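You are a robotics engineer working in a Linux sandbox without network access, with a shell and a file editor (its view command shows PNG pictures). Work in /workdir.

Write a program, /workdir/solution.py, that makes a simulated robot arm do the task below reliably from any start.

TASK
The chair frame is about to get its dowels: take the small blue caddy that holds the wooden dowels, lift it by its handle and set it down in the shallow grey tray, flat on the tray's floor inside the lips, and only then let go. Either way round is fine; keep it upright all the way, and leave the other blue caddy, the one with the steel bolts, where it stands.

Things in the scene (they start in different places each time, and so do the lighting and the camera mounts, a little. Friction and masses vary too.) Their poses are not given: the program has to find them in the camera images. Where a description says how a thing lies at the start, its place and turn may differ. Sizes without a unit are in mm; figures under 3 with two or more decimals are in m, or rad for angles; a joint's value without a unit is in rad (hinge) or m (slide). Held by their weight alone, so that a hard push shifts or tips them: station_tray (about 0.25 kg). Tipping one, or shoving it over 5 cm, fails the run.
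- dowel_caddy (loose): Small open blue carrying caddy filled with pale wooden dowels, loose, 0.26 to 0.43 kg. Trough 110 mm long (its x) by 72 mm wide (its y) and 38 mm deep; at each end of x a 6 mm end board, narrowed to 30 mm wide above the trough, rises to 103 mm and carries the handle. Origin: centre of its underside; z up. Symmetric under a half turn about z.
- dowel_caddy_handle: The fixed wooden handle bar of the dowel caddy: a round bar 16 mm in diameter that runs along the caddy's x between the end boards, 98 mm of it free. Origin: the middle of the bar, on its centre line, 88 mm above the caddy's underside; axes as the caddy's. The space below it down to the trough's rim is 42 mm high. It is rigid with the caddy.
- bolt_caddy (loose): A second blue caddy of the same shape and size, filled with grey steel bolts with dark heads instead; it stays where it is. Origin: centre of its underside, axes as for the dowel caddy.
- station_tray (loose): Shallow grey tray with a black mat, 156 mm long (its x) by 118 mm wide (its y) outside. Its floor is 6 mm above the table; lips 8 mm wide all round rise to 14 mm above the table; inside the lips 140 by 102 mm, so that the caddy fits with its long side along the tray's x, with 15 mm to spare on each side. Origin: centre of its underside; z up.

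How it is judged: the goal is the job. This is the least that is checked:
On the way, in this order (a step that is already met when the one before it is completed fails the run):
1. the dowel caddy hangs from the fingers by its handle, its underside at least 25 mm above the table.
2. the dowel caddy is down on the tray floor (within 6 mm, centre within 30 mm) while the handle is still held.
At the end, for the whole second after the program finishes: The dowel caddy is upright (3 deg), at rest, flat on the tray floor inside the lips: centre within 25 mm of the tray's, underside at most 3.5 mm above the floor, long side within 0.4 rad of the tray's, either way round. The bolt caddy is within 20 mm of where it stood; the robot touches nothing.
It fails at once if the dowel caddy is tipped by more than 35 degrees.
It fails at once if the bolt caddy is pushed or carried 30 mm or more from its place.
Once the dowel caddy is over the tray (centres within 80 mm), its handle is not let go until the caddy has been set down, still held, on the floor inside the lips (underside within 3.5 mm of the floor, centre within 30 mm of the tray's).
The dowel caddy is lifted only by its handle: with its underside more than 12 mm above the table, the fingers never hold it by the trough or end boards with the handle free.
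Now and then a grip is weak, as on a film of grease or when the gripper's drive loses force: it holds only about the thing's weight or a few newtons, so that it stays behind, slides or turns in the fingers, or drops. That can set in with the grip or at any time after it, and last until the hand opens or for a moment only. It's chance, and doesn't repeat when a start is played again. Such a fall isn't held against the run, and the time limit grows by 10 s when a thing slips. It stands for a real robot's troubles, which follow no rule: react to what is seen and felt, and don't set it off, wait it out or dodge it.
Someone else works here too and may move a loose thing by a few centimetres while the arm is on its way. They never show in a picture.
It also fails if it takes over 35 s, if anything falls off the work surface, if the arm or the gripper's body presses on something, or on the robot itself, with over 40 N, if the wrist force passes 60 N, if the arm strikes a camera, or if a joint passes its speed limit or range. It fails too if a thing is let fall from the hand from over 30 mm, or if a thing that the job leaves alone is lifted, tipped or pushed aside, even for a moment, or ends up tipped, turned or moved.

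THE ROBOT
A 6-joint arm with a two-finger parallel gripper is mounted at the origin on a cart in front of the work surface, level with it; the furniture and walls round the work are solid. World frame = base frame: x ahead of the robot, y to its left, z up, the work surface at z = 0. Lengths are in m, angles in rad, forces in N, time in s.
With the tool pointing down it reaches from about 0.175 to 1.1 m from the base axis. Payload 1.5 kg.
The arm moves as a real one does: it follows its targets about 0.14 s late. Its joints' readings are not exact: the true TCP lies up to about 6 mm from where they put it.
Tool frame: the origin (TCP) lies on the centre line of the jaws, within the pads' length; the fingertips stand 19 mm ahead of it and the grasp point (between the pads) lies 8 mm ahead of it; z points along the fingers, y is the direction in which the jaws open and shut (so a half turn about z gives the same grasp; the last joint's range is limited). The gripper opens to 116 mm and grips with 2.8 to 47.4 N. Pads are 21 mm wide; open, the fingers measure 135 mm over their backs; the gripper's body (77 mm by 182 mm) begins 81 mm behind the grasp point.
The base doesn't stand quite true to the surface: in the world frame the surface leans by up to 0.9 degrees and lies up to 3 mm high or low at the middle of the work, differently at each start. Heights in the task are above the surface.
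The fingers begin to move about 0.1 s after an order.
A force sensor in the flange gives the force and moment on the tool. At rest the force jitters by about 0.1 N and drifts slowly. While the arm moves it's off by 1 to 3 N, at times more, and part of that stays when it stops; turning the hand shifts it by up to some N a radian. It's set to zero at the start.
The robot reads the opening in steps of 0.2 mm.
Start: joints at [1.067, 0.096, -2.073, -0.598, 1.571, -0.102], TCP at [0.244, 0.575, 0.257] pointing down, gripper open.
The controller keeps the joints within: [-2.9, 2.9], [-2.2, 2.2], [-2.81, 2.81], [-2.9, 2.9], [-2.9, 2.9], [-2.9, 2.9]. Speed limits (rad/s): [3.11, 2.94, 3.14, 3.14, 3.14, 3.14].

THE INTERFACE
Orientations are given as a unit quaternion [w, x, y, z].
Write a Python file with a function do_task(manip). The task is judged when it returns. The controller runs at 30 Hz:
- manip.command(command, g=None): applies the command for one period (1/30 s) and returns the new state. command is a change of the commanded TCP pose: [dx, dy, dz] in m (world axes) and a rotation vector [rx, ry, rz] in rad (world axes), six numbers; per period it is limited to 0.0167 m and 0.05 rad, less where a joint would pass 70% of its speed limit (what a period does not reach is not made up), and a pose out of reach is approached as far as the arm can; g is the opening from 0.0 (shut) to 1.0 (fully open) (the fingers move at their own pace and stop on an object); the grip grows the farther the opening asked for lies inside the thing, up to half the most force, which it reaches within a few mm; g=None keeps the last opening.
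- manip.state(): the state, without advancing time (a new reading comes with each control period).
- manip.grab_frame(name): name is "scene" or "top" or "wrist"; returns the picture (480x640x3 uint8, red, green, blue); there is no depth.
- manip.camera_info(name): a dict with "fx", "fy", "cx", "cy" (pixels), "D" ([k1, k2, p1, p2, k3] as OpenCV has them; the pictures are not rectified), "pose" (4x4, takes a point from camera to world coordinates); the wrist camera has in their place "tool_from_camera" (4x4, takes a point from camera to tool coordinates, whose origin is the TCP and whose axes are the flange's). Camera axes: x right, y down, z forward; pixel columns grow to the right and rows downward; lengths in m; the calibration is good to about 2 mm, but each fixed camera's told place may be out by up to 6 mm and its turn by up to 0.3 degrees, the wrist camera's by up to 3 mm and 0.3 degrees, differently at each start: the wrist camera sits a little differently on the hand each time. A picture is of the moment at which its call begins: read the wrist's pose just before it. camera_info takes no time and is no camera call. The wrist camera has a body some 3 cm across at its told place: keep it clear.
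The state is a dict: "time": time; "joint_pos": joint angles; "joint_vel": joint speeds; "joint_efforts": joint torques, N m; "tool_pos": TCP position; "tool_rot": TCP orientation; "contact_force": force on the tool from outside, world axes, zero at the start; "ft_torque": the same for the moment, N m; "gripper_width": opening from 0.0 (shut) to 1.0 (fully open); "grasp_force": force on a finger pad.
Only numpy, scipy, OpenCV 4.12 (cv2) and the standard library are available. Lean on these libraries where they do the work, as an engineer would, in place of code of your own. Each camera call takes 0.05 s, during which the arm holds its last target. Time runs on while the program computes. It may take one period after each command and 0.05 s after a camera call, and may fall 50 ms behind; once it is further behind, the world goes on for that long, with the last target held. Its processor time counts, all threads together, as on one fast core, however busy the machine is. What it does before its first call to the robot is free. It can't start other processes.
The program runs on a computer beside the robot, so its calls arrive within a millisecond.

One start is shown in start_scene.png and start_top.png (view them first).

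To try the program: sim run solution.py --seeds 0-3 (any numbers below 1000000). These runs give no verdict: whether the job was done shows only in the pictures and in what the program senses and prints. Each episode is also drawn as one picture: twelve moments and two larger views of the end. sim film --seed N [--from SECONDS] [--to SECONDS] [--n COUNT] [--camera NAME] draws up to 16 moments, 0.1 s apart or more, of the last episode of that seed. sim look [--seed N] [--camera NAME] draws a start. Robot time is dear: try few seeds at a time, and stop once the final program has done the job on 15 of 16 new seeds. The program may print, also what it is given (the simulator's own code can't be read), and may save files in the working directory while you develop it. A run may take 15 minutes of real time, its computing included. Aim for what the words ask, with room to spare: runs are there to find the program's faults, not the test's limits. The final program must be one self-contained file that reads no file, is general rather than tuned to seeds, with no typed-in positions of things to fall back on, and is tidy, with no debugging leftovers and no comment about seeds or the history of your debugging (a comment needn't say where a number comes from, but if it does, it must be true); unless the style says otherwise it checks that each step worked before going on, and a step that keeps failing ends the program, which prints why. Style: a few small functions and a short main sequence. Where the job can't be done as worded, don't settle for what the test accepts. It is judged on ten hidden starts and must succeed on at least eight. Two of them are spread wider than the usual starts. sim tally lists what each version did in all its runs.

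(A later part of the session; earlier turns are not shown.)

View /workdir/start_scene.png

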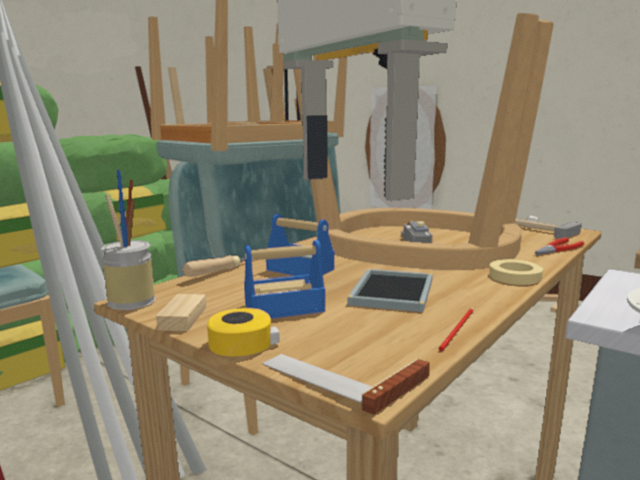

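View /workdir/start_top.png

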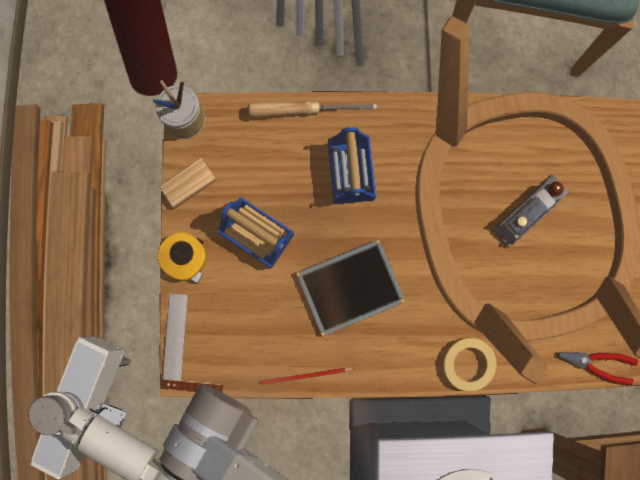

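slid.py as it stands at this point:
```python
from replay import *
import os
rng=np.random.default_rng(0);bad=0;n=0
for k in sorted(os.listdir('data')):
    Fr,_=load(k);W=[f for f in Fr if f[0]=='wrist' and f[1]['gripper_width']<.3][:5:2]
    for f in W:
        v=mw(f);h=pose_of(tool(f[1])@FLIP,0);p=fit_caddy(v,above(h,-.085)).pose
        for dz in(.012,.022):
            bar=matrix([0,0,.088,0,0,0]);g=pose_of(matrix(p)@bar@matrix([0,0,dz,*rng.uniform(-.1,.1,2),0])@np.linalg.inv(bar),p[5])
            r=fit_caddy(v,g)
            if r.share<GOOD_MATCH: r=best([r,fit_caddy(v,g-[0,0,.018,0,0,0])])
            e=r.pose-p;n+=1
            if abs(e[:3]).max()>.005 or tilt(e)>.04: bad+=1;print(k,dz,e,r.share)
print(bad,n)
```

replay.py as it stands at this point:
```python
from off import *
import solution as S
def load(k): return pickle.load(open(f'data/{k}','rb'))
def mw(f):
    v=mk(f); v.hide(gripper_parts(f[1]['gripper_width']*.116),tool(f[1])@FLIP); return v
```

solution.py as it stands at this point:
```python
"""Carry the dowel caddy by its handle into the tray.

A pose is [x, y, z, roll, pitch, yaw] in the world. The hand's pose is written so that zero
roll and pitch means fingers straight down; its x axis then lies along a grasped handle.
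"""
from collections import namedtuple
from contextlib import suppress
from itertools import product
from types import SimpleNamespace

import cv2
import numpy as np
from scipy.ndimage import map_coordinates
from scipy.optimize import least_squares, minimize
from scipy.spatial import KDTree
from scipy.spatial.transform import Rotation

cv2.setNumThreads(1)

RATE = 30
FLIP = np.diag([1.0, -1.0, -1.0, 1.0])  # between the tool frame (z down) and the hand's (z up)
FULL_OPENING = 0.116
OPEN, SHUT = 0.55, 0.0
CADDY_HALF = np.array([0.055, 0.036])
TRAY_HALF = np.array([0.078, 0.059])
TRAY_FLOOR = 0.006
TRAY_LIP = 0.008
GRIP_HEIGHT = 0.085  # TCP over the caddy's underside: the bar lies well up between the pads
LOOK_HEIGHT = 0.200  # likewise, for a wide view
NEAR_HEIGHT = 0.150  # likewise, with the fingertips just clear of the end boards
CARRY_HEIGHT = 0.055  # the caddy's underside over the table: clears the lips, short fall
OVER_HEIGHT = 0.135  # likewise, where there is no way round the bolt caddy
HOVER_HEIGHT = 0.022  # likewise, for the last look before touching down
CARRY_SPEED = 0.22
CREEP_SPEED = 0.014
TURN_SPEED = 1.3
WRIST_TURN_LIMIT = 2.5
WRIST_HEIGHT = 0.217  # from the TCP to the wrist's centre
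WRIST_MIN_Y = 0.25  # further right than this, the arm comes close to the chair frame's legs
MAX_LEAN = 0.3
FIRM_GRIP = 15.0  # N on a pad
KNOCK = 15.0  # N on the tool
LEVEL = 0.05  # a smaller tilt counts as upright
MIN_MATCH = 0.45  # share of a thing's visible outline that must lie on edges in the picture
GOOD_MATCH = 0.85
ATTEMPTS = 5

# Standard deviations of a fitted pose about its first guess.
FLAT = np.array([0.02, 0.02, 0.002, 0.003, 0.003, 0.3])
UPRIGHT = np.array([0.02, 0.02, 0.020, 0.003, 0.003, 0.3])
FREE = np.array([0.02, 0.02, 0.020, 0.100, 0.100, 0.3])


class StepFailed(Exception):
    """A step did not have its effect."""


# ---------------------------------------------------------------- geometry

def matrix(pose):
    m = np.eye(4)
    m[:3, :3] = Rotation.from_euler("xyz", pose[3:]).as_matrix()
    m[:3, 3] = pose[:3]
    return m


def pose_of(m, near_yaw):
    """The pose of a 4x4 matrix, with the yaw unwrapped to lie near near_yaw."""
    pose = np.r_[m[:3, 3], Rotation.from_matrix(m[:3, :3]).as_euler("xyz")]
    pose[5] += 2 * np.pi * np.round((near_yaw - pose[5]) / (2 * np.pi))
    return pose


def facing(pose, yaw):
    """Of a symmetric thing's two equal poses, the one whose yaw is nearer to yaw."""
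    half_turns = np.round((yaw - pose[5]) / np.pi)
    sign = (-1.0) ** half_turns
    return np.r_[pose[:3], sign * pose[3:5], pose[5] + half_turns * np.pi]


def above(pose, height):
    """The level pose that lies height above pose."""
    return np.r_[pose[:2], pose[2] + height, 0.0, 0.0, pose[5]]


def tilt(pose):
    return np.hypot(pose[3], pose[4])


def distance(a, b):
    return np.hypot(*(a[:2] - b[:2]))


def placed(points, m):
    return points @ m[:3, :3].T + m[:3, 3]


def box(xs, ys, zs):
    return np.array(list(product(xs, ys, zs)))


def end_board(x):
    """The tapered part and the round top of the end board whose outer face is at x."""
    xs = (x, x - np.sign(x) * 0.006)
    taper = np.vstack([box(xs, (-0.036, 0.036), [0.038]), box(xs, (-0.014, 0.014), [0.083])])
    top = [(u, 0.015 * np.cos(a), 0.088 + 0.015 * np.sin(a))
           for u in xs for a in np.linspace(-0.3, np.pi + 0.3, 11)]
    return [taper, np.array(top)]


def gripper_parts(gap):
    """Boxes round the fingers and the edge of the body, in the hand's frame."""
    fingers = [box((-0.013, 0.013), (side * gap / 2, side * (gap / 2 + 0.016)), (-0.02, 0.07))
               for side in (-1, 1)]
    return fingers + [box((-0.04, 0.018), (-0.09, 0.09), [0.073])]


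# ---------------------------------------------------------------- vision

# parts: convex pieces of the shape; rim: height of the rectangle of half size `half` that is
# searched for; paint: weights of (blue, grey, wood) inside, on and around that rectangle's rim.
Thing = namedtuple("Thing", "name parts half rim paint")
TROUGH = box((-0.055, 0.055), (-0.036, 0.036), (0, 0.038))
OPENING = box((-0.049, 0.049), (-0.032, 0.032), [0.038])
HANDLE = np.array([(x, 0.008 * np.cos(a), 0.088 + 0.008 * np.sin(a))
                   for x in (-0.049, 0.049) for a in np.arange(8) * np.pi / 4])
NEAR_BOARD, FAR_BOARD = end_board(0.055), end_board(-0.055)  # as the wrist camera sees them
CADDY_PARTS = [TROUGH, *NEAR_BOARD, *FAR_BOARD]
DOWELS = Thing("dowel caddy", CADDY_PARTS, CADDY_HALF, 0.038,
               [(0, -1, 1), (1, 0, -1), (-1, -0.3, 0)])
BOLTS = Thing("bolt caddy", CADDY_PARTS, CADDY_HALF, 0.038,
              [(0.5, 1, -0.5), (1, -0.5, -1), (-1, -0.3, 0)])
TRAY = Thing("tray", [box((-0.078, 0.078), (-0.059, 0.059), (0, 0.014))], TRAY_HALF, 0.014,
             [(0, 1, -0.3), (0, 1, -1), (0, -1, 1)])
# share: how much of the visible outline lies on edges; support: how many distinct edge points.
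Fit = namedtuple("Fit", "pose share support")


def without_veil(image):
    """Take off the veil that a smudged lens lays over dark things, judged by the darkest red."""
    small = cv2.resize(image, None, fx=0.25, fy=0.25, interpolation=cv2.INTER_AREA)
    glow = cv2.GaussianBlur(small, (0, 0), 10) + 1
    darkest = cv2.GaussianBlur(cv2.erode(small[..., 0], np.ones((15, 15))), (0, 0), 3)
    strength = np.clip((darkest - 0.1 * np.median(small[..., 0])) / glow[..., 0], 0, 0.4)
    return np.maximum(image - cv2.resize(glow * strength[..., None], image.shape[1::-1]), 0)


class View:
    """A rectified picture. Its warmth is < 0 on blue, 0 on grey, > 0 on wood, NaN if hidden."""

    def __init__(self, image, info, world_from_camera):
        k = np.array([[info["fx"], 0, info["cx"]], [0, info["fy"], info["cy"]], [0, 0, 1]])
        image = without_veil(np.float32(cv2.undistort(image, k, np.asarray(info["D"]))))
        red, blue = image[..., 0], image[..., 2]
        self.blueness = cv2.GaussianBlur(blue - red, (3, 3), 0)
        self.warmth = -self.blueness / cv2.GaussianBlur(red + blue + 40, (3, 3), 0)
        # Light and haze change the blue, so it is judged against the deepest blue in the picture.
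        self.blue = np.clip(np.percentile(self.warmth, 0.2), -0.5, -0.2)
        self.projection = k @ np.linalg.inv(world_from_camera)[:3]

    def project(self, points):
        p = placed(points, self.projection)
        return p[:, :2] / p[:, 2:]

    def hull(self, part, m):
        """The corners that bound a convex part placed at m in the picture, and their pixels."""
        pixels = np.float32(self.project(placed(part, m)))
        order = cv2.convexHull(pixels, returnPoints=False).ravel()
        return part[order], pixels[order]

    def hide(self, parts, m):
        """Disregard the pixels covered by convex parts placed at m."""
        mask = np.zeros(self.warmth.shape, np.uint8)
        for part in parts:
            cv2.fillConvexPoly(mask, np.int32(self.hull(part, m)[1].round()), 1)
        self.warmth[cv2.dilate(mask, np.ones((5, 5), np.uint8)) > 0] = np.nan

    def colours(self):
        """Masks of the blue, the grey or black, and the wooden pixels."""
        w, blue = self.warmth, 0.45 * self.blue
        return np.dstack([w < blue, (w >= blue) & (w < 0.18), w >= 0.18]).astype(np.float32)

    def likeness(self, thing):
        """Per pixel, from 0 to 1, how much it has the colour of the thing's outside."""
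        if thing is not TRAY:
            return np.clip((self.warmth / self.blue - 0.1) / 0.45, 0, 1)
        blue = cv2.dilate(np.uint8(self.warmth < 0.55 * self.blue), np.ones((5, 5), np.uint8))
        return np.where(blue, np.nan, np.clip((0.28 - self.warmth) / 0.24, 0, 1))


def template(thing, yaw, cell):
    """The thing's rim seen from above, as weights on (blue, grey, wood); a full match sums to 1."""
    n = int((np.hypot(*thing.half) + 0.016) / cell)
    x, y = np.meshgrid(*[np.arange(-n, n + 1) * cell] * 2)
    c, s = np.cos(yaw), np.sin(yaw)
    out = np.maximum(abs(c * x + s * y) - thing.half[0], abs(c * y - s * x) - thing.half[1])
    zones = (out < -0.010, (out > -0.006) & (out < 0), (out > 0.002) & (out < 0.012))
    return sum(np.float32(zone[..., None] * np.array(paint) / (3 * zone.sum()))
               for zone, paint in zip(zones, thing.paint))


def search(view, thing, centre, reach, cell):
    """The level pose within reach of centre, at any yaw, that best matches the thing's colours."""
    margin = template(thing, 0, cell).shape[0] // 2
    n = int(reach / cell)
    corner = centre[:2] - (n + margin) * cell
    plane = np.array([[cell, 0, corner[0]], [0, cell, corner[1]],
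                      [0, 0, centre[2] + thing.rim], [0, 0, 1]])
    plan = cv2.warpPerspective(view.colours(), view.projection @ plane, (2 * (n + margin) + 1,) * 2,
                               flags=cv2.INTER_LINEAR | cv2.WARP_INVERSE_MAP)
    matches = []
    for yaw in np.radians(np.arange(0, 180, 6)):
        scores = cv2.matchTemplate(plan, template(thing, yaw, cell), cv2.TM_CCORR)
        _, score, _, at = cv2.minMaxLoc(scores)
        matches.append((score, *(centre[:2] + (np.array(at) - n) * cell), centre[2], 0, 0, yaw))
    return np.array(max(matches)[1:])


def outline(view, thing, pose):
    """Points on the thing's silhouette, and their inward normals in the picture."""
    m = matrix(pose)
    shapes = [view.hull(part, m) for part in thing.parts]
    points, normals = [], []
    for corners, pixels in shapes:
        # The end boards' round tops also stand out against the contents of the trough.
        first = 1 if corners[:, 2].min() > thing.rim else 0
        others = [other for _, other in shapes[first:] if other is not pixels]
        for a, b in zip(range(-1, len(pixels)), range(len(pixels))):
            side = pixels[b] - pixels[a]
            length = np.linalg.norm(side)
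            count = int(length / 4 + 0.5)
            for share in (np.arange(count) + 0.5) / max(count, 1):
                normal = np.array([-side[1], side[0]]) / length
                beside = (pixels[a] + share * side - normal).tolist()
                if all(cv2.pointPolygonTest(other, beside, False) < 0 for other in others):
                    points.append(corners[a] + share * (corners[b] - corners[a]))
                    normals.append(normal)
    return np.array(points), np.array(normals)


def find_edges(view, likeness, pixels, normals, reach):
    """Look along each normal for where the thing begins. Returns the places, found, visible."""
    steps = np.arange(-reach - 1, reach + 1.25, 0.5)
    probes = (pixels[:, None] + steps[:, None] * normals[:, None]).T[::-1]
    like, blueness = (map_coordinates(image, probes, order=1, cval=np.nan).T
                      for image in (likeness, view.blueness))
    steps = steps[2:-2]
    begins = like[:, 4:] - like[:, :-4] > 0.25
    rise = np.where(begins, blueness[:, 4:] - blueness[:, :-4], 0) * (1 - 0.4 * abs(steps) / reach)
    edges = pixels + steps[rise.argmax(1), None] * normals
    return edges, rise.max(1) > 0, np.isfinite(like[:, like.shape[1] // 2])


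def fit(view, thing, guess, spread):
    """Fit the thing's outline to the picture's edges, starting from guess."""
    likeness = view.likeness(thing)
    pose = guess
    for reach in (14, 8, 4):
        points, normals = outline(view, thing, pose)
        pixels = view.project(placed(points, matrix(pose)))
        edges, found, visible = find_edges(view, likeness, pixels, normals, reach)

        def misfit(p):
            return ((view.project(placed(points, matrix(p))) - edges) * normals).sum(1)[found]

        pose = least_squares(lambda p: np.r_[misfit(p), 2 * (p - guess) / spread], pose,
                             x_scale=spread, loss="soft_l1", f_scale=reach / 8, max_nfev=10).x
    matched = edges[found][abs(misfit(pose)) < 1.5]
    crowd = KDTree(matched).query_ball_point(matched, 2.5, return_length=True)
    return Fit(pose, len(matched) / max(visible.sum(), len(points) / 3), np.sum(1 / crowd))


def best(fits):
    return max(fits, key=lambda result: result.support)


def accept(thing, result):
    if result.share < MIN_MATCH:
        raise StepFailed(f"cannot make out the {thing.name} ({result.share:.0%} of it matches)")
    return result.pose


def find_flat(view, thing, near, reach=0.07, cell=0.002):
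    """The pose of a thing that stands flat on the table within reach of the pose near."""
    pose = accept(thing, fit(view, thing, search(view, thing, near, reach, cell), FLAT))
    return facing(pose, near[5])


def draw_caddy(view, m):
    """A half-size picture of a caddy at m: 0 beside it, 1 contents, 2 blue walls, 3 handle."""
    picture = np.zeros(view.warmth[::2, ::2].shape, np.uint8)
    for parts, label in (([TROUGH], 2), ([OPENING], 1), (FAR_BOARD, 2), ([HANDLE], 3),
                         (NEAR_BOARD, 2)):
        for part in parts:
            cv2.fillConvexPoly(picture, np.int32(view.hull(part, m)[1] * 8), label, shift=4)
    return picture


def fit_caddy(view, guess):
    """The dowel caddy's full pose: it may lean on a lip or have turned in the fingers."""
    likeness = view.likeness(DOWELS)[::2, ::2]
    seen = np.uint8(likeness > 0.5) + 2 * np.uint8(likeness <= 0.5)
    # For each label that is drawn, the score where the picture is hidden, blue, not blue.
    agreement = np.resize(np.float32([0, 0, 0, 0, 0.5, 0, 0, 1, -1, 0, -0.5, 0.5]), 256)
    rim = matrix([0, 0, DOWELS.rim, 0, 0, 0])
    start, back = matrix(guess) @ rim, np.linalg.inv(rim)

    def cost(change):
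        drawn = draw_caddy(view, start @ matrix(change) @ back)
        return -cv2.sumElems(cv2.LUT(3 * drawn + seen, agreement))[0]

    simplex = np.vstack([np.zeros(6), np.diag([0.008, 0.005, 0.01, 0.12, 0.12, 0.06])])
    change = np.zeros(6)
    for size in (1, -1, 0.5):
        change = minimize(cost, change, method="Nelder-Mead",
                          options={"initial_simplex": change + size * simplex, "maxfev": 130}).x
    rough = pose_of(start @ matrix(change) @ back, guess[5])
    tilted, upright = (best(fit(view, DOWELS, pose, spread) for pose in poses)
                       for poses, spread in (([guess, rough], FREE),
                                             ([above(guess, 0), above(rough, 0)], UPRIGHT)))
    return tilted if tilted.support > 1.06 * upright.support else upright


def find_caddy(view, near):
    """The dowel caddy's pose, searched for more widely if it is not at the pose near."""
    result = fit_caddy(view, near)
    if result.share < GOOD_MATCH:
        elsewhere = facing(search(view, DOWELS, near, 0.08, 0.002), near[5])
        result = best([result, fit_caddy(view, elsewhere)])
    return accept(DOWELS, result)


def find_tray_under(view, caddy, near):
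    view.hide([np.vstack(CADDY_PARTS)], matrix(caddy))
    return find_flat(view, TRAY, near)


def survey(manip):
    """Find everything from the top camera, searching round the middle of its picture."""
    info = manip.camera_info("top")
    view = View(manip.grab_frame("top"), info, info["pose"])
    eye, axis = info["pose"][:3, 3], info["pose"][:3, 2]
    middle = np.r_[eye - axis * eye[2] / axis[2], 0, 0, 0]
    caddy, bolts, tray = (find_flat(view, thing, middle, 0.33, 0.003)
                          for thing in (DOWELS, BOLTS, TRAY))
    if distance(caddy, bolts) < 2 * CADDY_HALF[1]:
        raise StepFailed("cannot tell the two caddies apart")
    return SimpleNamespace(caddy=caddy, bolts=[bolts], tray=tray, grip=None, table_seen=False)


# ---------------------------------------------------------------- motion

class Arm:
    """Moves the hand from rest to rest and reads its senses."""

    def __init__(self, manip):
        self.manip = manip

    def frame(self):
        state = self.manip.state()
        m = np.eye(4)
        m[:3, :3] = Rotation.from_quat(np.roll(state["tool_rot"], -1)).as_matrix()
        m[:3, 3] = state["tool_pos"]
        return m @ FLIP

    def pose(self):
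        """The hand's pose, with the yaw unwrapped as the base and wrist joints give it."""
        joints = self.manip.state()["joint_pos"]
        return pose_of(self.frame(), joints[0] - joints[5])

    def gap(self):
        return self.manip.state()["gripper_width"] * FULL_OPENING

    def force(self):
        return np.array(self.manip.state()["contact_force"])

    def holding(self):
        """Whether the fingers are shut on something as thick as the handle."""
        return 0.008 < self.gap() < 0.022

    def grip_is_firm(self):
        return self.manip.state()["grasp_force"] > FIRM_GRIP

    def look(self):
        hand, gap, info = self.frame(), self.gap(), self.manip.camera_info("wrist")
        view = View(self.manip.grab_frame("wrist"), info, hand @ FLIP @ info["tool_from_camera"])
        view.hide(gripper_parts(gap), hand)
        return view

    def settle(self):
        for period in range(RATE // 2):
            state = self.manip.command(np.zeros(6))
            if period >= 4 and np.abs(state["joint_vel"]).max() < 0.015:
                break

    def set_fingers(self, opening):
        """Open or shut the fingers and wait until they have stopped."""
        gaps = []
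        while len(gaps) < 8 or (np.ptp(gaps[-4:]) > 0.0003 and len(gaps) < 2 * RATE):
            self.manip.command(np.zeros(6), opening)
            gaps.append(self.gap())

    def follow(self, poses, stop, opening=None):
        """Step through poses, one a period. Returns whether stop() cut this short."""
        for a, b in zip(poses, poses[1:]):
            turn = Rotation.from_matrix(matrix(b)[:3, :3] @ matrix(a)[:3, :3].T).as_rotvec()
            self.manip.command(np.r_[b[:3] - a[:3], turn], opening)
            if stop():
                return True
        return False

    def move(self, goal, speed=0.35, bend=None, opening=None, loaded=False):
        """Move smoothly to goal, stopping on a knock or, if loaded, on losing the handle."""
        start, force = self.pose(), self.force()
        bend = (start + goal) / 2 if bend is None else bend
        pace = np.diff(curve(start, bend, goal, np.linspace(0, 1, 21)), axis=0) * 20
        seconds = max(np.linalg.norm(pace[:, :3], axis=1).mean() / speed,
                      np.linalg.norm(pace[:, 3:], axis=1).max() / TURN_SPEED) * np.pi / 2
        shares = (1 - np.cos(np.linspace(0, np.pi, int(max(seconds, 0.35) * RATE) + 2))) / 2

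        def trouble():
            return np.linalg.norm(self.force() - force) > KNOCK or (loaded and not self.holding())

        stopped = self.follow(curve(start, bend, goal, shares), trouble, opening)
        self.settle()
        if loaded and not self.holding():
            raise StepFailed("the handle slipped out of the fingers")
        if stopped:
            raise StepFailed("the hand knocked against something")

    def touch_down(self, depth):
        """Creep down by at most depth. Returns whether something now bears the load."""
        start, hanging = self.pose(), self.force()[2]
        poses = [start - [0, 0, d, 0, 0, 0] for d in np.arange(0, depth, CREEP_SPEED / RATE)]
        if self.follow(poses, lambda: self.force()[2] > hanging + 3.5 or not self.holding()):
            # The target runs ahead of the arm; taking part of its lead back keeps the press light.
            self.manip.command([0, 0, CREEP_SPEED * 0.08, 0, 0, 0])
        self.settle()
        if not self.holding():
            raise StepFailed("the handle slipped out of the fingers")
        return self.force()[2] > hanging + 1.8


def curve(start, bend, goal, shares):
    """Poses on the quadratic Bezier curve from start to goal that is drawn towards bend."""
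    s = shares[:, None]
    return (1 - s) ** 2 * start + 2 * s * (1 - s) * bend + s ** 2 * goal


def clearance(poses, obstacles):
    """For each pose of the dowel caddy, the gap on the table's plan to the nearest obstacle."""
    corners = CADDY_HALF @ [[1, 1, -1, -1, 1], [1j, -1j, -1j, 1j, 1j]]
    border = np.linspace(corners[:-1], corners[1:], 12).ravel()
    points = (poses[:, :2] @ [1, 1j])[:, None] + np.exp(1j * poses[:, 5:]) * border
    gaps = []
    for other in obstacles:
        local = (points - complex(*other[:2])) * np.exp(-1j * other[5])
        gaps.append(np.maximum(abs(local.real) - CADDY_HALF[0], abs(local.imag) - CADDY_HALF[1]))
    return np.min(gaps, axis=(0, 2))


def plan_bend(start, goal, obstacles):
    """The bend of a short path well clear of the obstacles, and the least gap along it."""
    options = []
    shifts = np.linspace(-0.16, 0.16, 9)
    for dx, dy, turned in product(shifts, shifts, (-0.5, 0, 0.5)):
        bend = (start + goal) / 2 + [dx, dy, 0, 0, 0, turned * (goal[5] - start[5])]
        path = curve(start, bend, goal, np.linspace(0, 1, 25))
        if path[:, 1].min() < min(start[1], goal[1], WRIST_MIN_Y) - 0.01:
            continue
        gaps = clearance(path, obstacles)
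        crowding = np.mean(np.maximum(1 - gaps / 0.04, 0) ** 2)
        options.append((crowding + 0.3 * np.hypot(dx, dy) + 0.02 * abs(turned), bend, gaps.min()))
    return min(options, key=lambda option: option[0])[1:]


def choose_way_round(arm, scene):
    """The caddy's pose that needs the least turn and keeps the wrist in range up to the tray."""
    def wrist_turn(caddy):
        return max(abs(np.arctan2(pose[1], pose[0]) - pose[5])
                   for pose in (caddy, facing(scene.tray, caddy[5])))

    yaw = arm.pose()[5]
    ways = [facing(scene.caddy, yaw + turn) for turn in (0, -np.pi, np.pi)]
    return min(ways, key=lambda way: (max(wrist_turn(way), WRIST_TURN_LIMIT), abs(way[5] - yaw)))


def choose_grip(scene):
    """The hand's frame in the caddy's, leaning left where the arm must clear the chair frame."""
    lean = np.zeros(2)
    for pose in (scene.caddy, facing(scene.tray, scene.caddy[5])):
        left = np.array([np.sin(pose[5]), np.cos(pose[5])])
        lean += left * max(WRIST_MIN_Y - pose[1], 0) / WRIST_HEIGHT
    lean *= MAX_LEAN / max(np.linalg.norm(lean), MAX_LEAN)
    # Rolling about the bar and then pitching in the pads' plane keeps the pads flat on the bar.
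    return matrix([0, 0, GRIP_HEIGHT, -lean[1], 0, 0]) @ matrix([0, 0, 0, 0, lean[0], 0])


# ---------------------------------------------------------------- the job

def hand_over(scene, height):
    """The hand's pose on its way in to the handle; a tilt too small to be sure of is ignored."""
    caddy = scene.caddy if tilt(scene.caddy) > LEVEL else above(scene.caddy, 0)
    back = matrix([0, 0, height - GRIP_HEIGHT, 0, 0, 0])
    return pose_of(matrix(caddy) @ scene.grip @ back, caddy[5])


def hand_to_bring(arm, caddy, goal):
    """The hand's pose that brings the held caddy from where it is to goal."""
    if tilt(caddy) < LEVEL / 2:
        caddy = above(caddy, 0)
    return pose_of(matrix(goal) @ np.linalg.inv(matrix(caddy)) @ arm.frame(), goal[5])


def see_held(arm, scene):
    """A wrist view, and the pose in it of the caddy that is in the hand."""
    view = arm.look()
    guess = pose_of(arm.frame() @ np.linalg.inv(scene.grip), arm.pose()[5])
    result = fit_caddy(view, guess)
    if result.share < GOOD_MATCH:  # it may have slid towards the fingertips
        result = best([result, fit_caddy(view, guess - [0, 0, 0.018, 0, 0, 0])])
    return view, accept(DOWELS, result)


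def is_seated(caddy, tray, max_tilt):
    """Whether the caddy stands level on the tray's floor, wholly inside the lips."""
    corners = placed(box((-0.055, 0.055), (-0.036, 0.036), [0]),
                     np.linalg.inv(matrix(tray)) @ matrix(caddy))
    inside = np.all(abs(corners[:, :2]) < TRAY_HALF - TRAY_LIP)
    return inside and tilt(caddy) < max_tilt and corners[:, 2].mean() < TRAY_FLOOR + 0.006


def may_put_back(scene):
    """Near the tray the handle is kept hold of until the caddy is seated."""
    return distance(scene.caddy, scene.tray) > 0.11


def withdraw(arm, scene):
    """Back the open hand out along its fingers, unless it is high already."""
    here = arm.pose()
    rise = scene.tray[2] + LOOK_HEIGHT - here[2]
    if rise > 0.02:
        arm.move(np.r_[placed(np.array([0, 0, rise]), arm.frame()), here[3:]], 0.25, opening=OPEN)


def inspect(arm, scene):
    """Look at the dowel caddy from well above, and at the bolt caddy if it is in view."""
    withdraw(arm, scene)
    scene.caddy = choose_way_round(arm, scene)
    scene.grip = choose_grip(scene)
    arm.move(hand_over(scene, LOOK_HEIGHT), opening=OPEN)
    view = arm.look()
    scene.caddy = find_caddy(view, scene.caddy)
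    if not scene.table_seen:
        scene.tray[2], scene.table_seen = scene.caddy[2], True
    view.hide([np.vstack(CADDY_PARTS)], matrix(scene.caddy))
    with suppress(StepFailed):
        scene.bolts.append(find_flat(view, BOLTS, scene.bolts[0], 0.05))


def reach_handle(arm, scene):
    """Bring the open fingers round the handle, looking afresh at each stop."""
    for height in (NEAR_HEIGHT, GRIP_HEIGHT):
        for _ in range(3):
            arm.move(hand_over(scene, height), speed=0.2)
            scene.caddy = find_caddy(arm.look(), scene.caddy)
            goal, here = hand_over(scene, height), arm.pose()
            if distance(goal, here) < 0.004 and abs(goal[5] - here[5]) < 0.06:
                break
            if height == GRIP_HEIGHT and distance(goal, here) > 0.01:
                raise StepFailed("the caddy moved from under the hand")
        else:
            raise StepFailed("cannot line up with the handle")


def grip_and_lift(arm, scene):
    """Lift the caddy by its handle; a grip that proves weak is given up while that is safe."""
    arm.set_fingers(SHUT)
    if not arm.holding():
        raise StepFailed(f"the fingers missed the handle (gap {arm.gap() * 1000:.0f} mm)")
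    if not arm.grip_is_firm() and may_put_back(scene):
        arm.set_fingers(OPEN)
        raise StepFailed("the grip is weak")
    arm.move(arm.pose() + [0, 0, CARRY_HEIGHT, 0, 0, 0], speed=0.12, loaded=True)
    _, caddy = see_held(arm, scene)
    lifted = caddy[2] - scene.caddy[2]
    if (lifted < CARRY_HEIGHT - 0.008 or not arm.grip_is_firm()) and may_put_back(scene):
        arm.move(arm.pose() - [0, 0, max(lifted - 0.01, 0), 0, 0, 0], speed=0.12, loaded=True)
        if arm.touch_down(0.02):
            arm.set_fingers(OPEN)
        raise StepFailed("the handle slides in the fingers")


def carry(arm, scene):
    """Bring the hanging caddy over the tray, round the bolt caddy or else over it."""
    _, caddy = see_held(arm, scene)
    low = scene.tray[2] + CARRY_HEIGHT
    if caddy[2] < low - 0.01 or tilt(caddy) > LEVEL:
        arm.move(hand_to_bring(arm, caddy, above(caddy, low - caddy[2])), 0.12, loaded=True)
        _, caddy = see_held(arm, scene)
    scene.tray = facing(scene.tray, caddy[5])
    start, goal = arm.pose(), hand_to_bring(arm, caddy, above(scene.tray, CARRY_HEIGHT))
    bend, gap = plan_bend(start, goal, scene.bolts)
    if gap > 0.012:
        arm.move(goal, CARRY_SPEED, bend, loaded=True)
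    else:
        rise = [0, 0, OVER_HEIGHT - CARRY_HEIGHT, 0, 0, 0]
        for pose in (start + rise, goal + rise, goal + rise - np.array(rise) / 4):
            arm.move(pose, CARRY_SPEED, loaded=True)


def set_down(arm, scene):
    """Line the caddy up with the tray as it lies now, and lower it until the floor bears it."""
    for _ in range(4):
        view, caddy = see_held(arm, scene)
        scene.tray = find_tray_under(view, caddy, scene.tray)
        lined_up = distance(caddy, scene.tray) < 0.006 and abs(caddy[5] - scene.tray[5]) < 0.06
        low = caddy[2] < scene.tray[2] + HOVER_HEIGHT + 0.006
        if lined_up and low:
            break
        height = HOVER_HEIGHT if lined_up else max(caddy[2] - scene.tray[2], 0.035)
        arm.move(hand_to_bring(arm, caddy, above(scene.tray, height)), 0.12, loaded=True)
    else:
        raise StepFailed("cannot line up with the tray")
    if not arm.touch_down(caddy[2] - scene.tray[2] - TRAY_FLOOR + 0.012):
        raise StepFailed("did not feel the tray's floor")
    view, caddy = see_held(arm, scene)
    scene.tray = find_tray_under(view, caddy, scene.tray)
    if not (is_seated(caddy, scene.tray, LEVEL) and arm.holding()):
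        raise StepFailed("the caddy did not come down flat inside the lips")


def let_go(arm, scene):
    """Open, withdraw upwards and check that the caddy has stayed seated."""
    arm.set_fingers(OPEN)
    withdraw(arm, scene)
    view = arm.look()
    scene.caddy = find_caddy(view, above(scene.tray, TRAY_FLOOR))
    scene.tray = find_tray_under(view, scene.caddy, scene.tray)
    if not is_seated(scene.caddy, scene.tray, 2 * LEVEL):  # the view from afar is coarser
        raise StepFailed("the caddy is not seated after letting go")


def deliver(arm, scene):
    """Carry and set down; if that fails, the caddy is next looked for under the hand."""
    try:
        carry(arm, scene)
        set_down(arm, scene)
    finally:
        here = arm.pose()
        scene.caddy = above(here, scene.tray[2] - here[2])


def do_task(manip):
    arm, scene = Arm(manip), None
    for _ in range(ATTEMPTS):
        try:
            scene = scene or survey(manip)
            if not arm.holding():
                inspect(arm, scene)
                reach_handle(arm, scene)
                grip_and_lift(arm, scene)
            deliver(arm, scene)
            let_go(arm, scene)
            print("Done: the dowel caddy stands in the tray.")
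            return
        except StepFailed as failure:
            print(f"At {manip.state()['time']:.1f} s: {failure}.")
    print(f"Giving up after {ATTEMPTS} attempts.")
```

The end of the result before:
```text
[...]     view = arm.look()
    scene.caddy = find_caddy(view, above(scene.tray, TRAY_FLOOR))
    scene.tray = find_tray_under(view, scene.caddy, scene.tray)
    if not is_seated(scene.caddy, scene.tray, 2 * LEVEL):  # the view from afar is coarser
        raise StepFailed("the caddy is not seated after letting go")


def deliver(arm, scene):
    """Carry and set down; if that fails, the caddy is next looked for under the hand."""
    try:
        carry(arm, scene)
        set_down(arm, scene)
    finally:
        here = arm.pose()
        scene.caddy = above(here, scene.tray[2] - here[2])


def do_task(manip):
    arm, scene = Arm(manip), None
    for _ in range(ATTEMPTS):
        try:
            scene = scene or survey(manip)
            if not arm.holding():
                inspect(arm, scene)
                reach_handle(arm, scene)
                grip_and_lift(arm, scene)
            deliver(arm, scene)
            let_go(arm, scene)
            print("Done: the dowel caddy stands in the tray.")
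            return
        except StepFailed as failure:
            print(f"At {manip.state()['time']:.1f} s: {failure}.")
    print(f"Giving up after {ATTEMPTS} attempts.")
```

```bash
cd /workdir; python3 - <<'E'
s=open('solution.py').read()
def rep(a,b):
    global s
    assert a in s,a
    s=s.replace(a,b)
a=s.index('def fit_caddy');b=s.index('def find_caddy')
s=s[:a]+'''def match_caddy(view, guess):
    """A rough pose near guess at which the drawn caddy agrees best with the blue in the picture."""
    likeness = view.likeness(DOWELS)[::2, ::2]
    seen = np.uint8(likeness > 0.5) + 2 * np.uint8(likeness <= 0.5)
    # A row for each drawn label; columns: the picture is hidden, blue, not blue there.
    agreement = np.resize(np.float32([[0, 0, 0], [0, 0.5, 0], [0, 1, -1], [0, -0.5, 0.5]]), 256)
    rim = matrix([0, 0, DOWELS.rim, 0, 0, 0])
    start, back = matrix(guess) @ rim, np.linalg.inv(rim)

    def cost(change):
        drawn = draw_caddy(view, start @ matrix(change) @ back)
        return -cv2.sumElems(cv2.LUT(3 * drawn + seen, agreement))[0]

    step, change = np.array([0.008, 0.005, 0.01, 0.12, 0.12, 0.06]), np.zeros(6)
    for size in (1, -1, 0.5):
        simplex = np.vstack([change, change + size * np.diag(step)])
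        change = minimize(cost, change, method="Nelder-Mead", bounds=np.c_[-4 * step, 4 * step],
                          options={"initial_simplex": simplex, "maxfev": 130}).x
    return pose_of(start @ matrix(change) @ back, guess[5])


def fit_caddy(view, guess):
    """Fit the dowel caddy, which may lean on a lip or have turned in the fingers."""
    starts = (guess, match_caddy(view, guess))
    tilted = best(fit(view, DOWELS, start, FREE) for start in starts)
    upright = best(fit(view, DOWELS, above(start, 0), UPRIGHT) for start in starts)
    return tilted if tilted.support > 1.06 * upright.support else upright


'''+s[b:]
rep("from contextlib import suppress\n","")
rep('''    with suppress(StepFailed):
        scene.bolts.append(find_flat(view, BOLTS, scene.bolts[0], 0.05))
''','''    bolts = fit(view, BOLTS, search(view, BOLTS, scene.bolts[0], 0.05, 0.002), FLAT)
    if bolts.share > 0.7:  # the view may be partial, so the earlier places are avoided too
        scene.bolts.append(bolts.pose)
''')
rep("(start + rise, goal + rise, goal + rise - np.array(rise) / 4)","(start + rise, goal + rise, goal)")
rep("GOOD_MATCH = 0.85","GOOD_MATCH = 0.85  # below this share, a second starting guess is tried")
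rep("MAX_LEAN = 0.3","MAX_LEAN = 0.3  # of the hand against the caddy, to keep the wrist left of that line")
rep("TURN_SPEED = 1.3","TURN_SPEED = 1.3  # rad/s")
rep("CARRY_SPEED = 0.22","CARRY_SPEED = 0.22  # m/s")
rep("WRIST_TURN_LIMIT = 2.5","WRIST_TURN_LIMIT = 2.5  # of the last joint, short of its range")
open('solution.py','w').write(s)
E
awk 'length>100' solution.py; export OMP_NUM_THREADS=1; python3 slid.py & python3 - <<'E'
from replay import *
v=mk(F[1]); v.warmth[:]=.3; v.blueness[:]=0
t=time.process_time()
try: find_caddy(v,np.array([.44,.31,0,0,0,1.6]))
except StepFailed as e: print(e,time.process_time()-t)
E
wait; sim run solution.py --seeds 200-207
```

```text
cannot make out the dowel caddy (0% of it matches) 0.38789059
0 78
seed 200: ran (16.82 s, 2.74 s of it while the program computed)
  peaks (forces smoothed over 0.04 s; joint_speed as a share of its limit): {'wrist_N': 9.28, 'joint_speed': 0.43}
  printed:
    Done: the dowel caddy stands in the tray.
seed 201: ran (16.05 s, 2.68 s of it while the program computed)
  peaks (forces smoothed over 0.04 s; joint_speed as a share of its limit): {'wrist_N': 12.6, 'joint_speed': 0.44}
  printed:
    Done: the dowel caddy stands in the tray.
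seed 202: ran (14.26 s, 2.59 s of it while the program computed)
  peaks (forces smoothed over 0.04 s; joint_speed as a share of its limit): {'wrist_N': 12.12, 'joint_speed': 0.27}
  printed:
    Done: the dowel caddy stands in the tray.
seed 203: ran (16.27 s, 2.98 s of it while the program computed)
  peaks (forces smoothed over 0.04 s; joint_speed as a share of its limit): {'wrist_N': 9.32, 'joint_speed': 0.53}; upsets: ['dowel_caddy was moved 23 mm at 2.3 s']
  printed:
    Done: the dowel caddy stands in the tray.
seed 204: ran (15.79 s, 2.62 s of it while the program computed)
  peaks (forces smoothed over 0.04 s; joint_speed as a share of its limit): {'wrist_N': 7.33, 'joint_speed': 0.33}
  printed:
    Done: the dowel caddy stands in the tray.
seed 205: ran (15.72 s, 2.45 s of it while the program computed)
  peaks (forces smoothed over 0.04 s; joint_speed as a share of its limit): {'wrist_N': 4.8, 'joint_speed': 0.38}; upsets: ['dowel_caddy was moved 21 mm at 2.2 s']
  printed:
    Done: the dowel caddy stands in the tray.
seed 206: ran (14.78 s, 2.52 s of it while the program computed)
  peaks (forces smoothed over 0.04 s; joint_speed as a share of its limit): {'wrist_N': 13.62, 'joint_speed': 0.28}; upsets: ['dowel_caddy was moved 22 mm at 2.0 s']
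  printed:
    Done: the dowel caddy stands in the tray.
seed 207: ran (16.86 s, 2.91 s of it while the program computed)
  peaks (forces smoothed over 0.04 s; joint_speed as a share of its limit): {'wrist_N': 8.74, 'joint_speed': 0.4}; upsets: ['dowel_caddy was moved 16 mm at 1.9 s']
  printed:
    Done: the dowel caddy stands in the tray.
seed 200 drawn, picture: /workdir/pics/film_26_200.png
seed 201 drawn, picture: /workdir/pics/film_26_201.png
seed 202 drawn, picture: /workdir/pics/film_26_202.png
seed 203 drawn, picture: /workdir/pics/film_26_203.png
seed 204 drawn, picture: /workdir/pics/film_26_204.png
seed 205 drawn, picture: /workdir/pics/film_26_205.png
seed 206 drawn, picture: /workdir/pics/film_26_206.png
seed 207 drawn, picture: /workdir/pics/film_26_207.png
8 run
```

```bash
cd /workdir; sim run solution.py --seeds 208-215 | grep -v drawn; python3 - <<'E'
import cv2,glob,numpy as np
I=[cv2.resize(cv2.imread(glob.glob(f'pics/film_*_{s}.png')[0])[675:],None,fx=.55,fy=.55,interpolation=cv2.INTER_AREA) for s in range(200,216)]
I+=[I[0]*0]*2
cv2.imwrite('m.png',np.vstack([np.hstack(I[i:i+3]) for i in range(0,18,3)]))
E
```

View /workdir/m.png

```text
seed 208: ran (14.98 s, 2.68 s of it while the program computed)
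  peaks (forces smoothed over 0.04 s; joint_speed as a share of its limit): {'wrist_N': 12.5, 'joint_speed': 0.34}
  printed:
    Done: the dowel caddy stands in the tray.
seed 209: ran (17.69 s, 3.44 s of it while the program computed)
  peaks (forces smoothed over 0.04 s; joint_speed as a share of its limit): {'wrist_N': 10.69, 'joint_speed': 0.28}
  printed:
    Done: the dowel caddy stands in the tray.
seed 210: ran (16.63 s, 3.35 s of it while the program computed)
  peaks (forces smoothed over 0.04 s; joint_speed as a share of its limit): {'wrist_N': 11.95, 'joint_speed': 0.34}; upsets: ['dowel_caddy was moved 23 mm at 2.1 s']
  printed:
    Done: the dowel caddy stands in the tray.
seed 211: ran (15.47 s, 2.88 s of it while the program computed)
  peaks (forces smoothed over 0.04 s; joint_speed as a share of its limit): {'wrist_N': 11.75, 'joint_speed': 0.43}; upsets: ['dowel_caddy was moved 22 mm at 2.2 s']
  printed:
    Done: the dowel caddy stands in the tray.
seed 212: ran (16.07 s, 3.17 s of it while the program computed)
  peaks (forces smoothed over 0.04 s; joint_speed as a share of its limit): {'wrist_N': 11.74, 'joint_speed': 0.39}
  printed:
    Done: the dowel caddy stands in the tray.
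seed 213: ran (16.57 s, 3.08 s of it while the program computed)
  peaks (forces smoothed over 0.04 s; joint_speed as a share of its limit): {'wrist_N': 9.84, 'joint_speed': 0.38}
  printed:
    Done: the dowel caddy stands in the tray.
seed 214: ran (14.98 s, 2.68 s of it while the program computed)
  peaks (forces smoothed over 0.04 s; joint_speed as a share of its limit): {'wrist_N': 14.02, 'joint_speed': 0.33}; upsets: ['dowel_caddy was moved 24 mm at 1.7 s']
  printed:
    Done: the dowel caddy stands in the tray.
seed 215: ran (15.42 s, 2.58 s of it while the program computed)
  peaks (forces smoothed over 0.04 s; joint_speed as a share of its limit): {'wrist_N': 11.51, 'joint_speed': 0.31}; upsets: ['dowel_caddy was moved 25 mm at 2.2 s']
  printed:
    Done: the dowel caddy stands in the tray.
8 run
```

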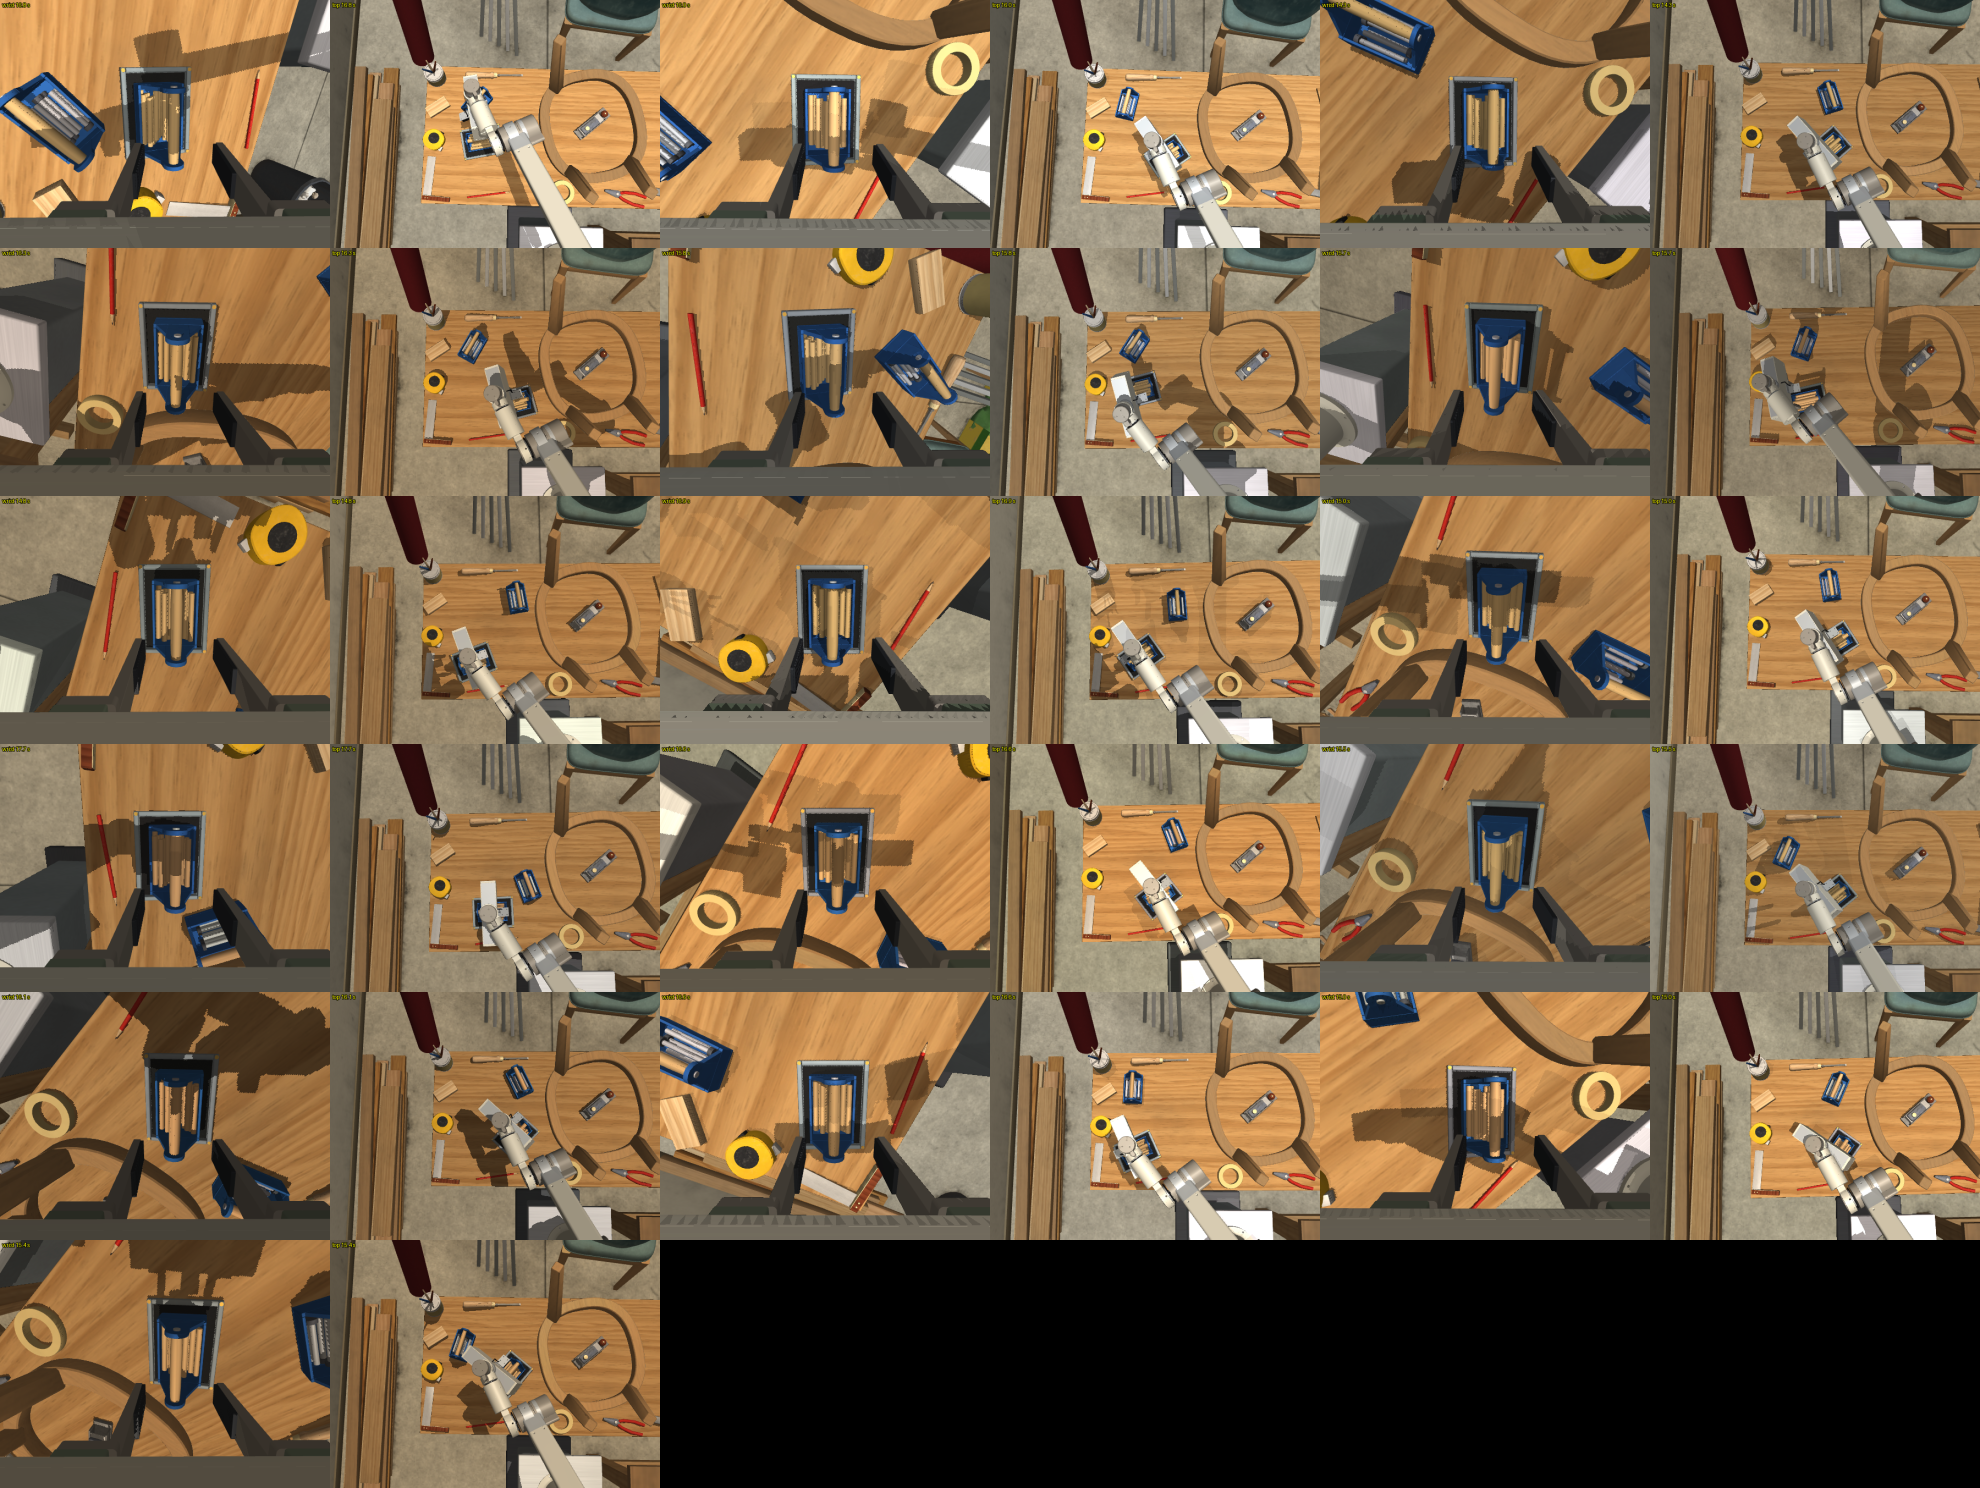

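```bash
cd /workdir; sim tally; mkdir -p dev; mv bad.py dev.py ev.py inj.py inj_cfg.txt off*.py probe.py rec.py replay.py s_v1.py slid.py stress.py data dev/; rm -rf o1 o2 o3 m.png m2.png p_*.png __pycache__; ls; wc -l solution.py; grep -n -i -E "seed|open\(|debug" solution.py
```

```text
version 1, probe.py: 1 runs, on seeds 0; peak wrist force 0 N, highest fall 0 mm, largest shift of a thing to be left alone 0 mm
version 2, probe.py: 1 runs, on seeds 0; peak wrist force 7 N, highest fall 0 mm, largest shift of a thing to be left alone 0 mm
version 3, dev.py: 11 runs, on seeds 17,22,35-36,100-104; peak wrist force 20 N, highest fall 0 mm, largest shift of a thing to be left alone 0 mm
version 4, inj.py: 5 runs, on seeds 103-107; peak wrist force 13 N, highest fall 31 mm, largest shift of a thing to be left alone 0 mm
version 5, solution.py as it stands: 16 runs, on seeds 200-215; peak wrist force 14 N, highest fall 0 mm, largest shift of a thing to be left alone 0 mm
dev
pics
solution.py
start_scene.png
start_top.png
673 solution.py
```

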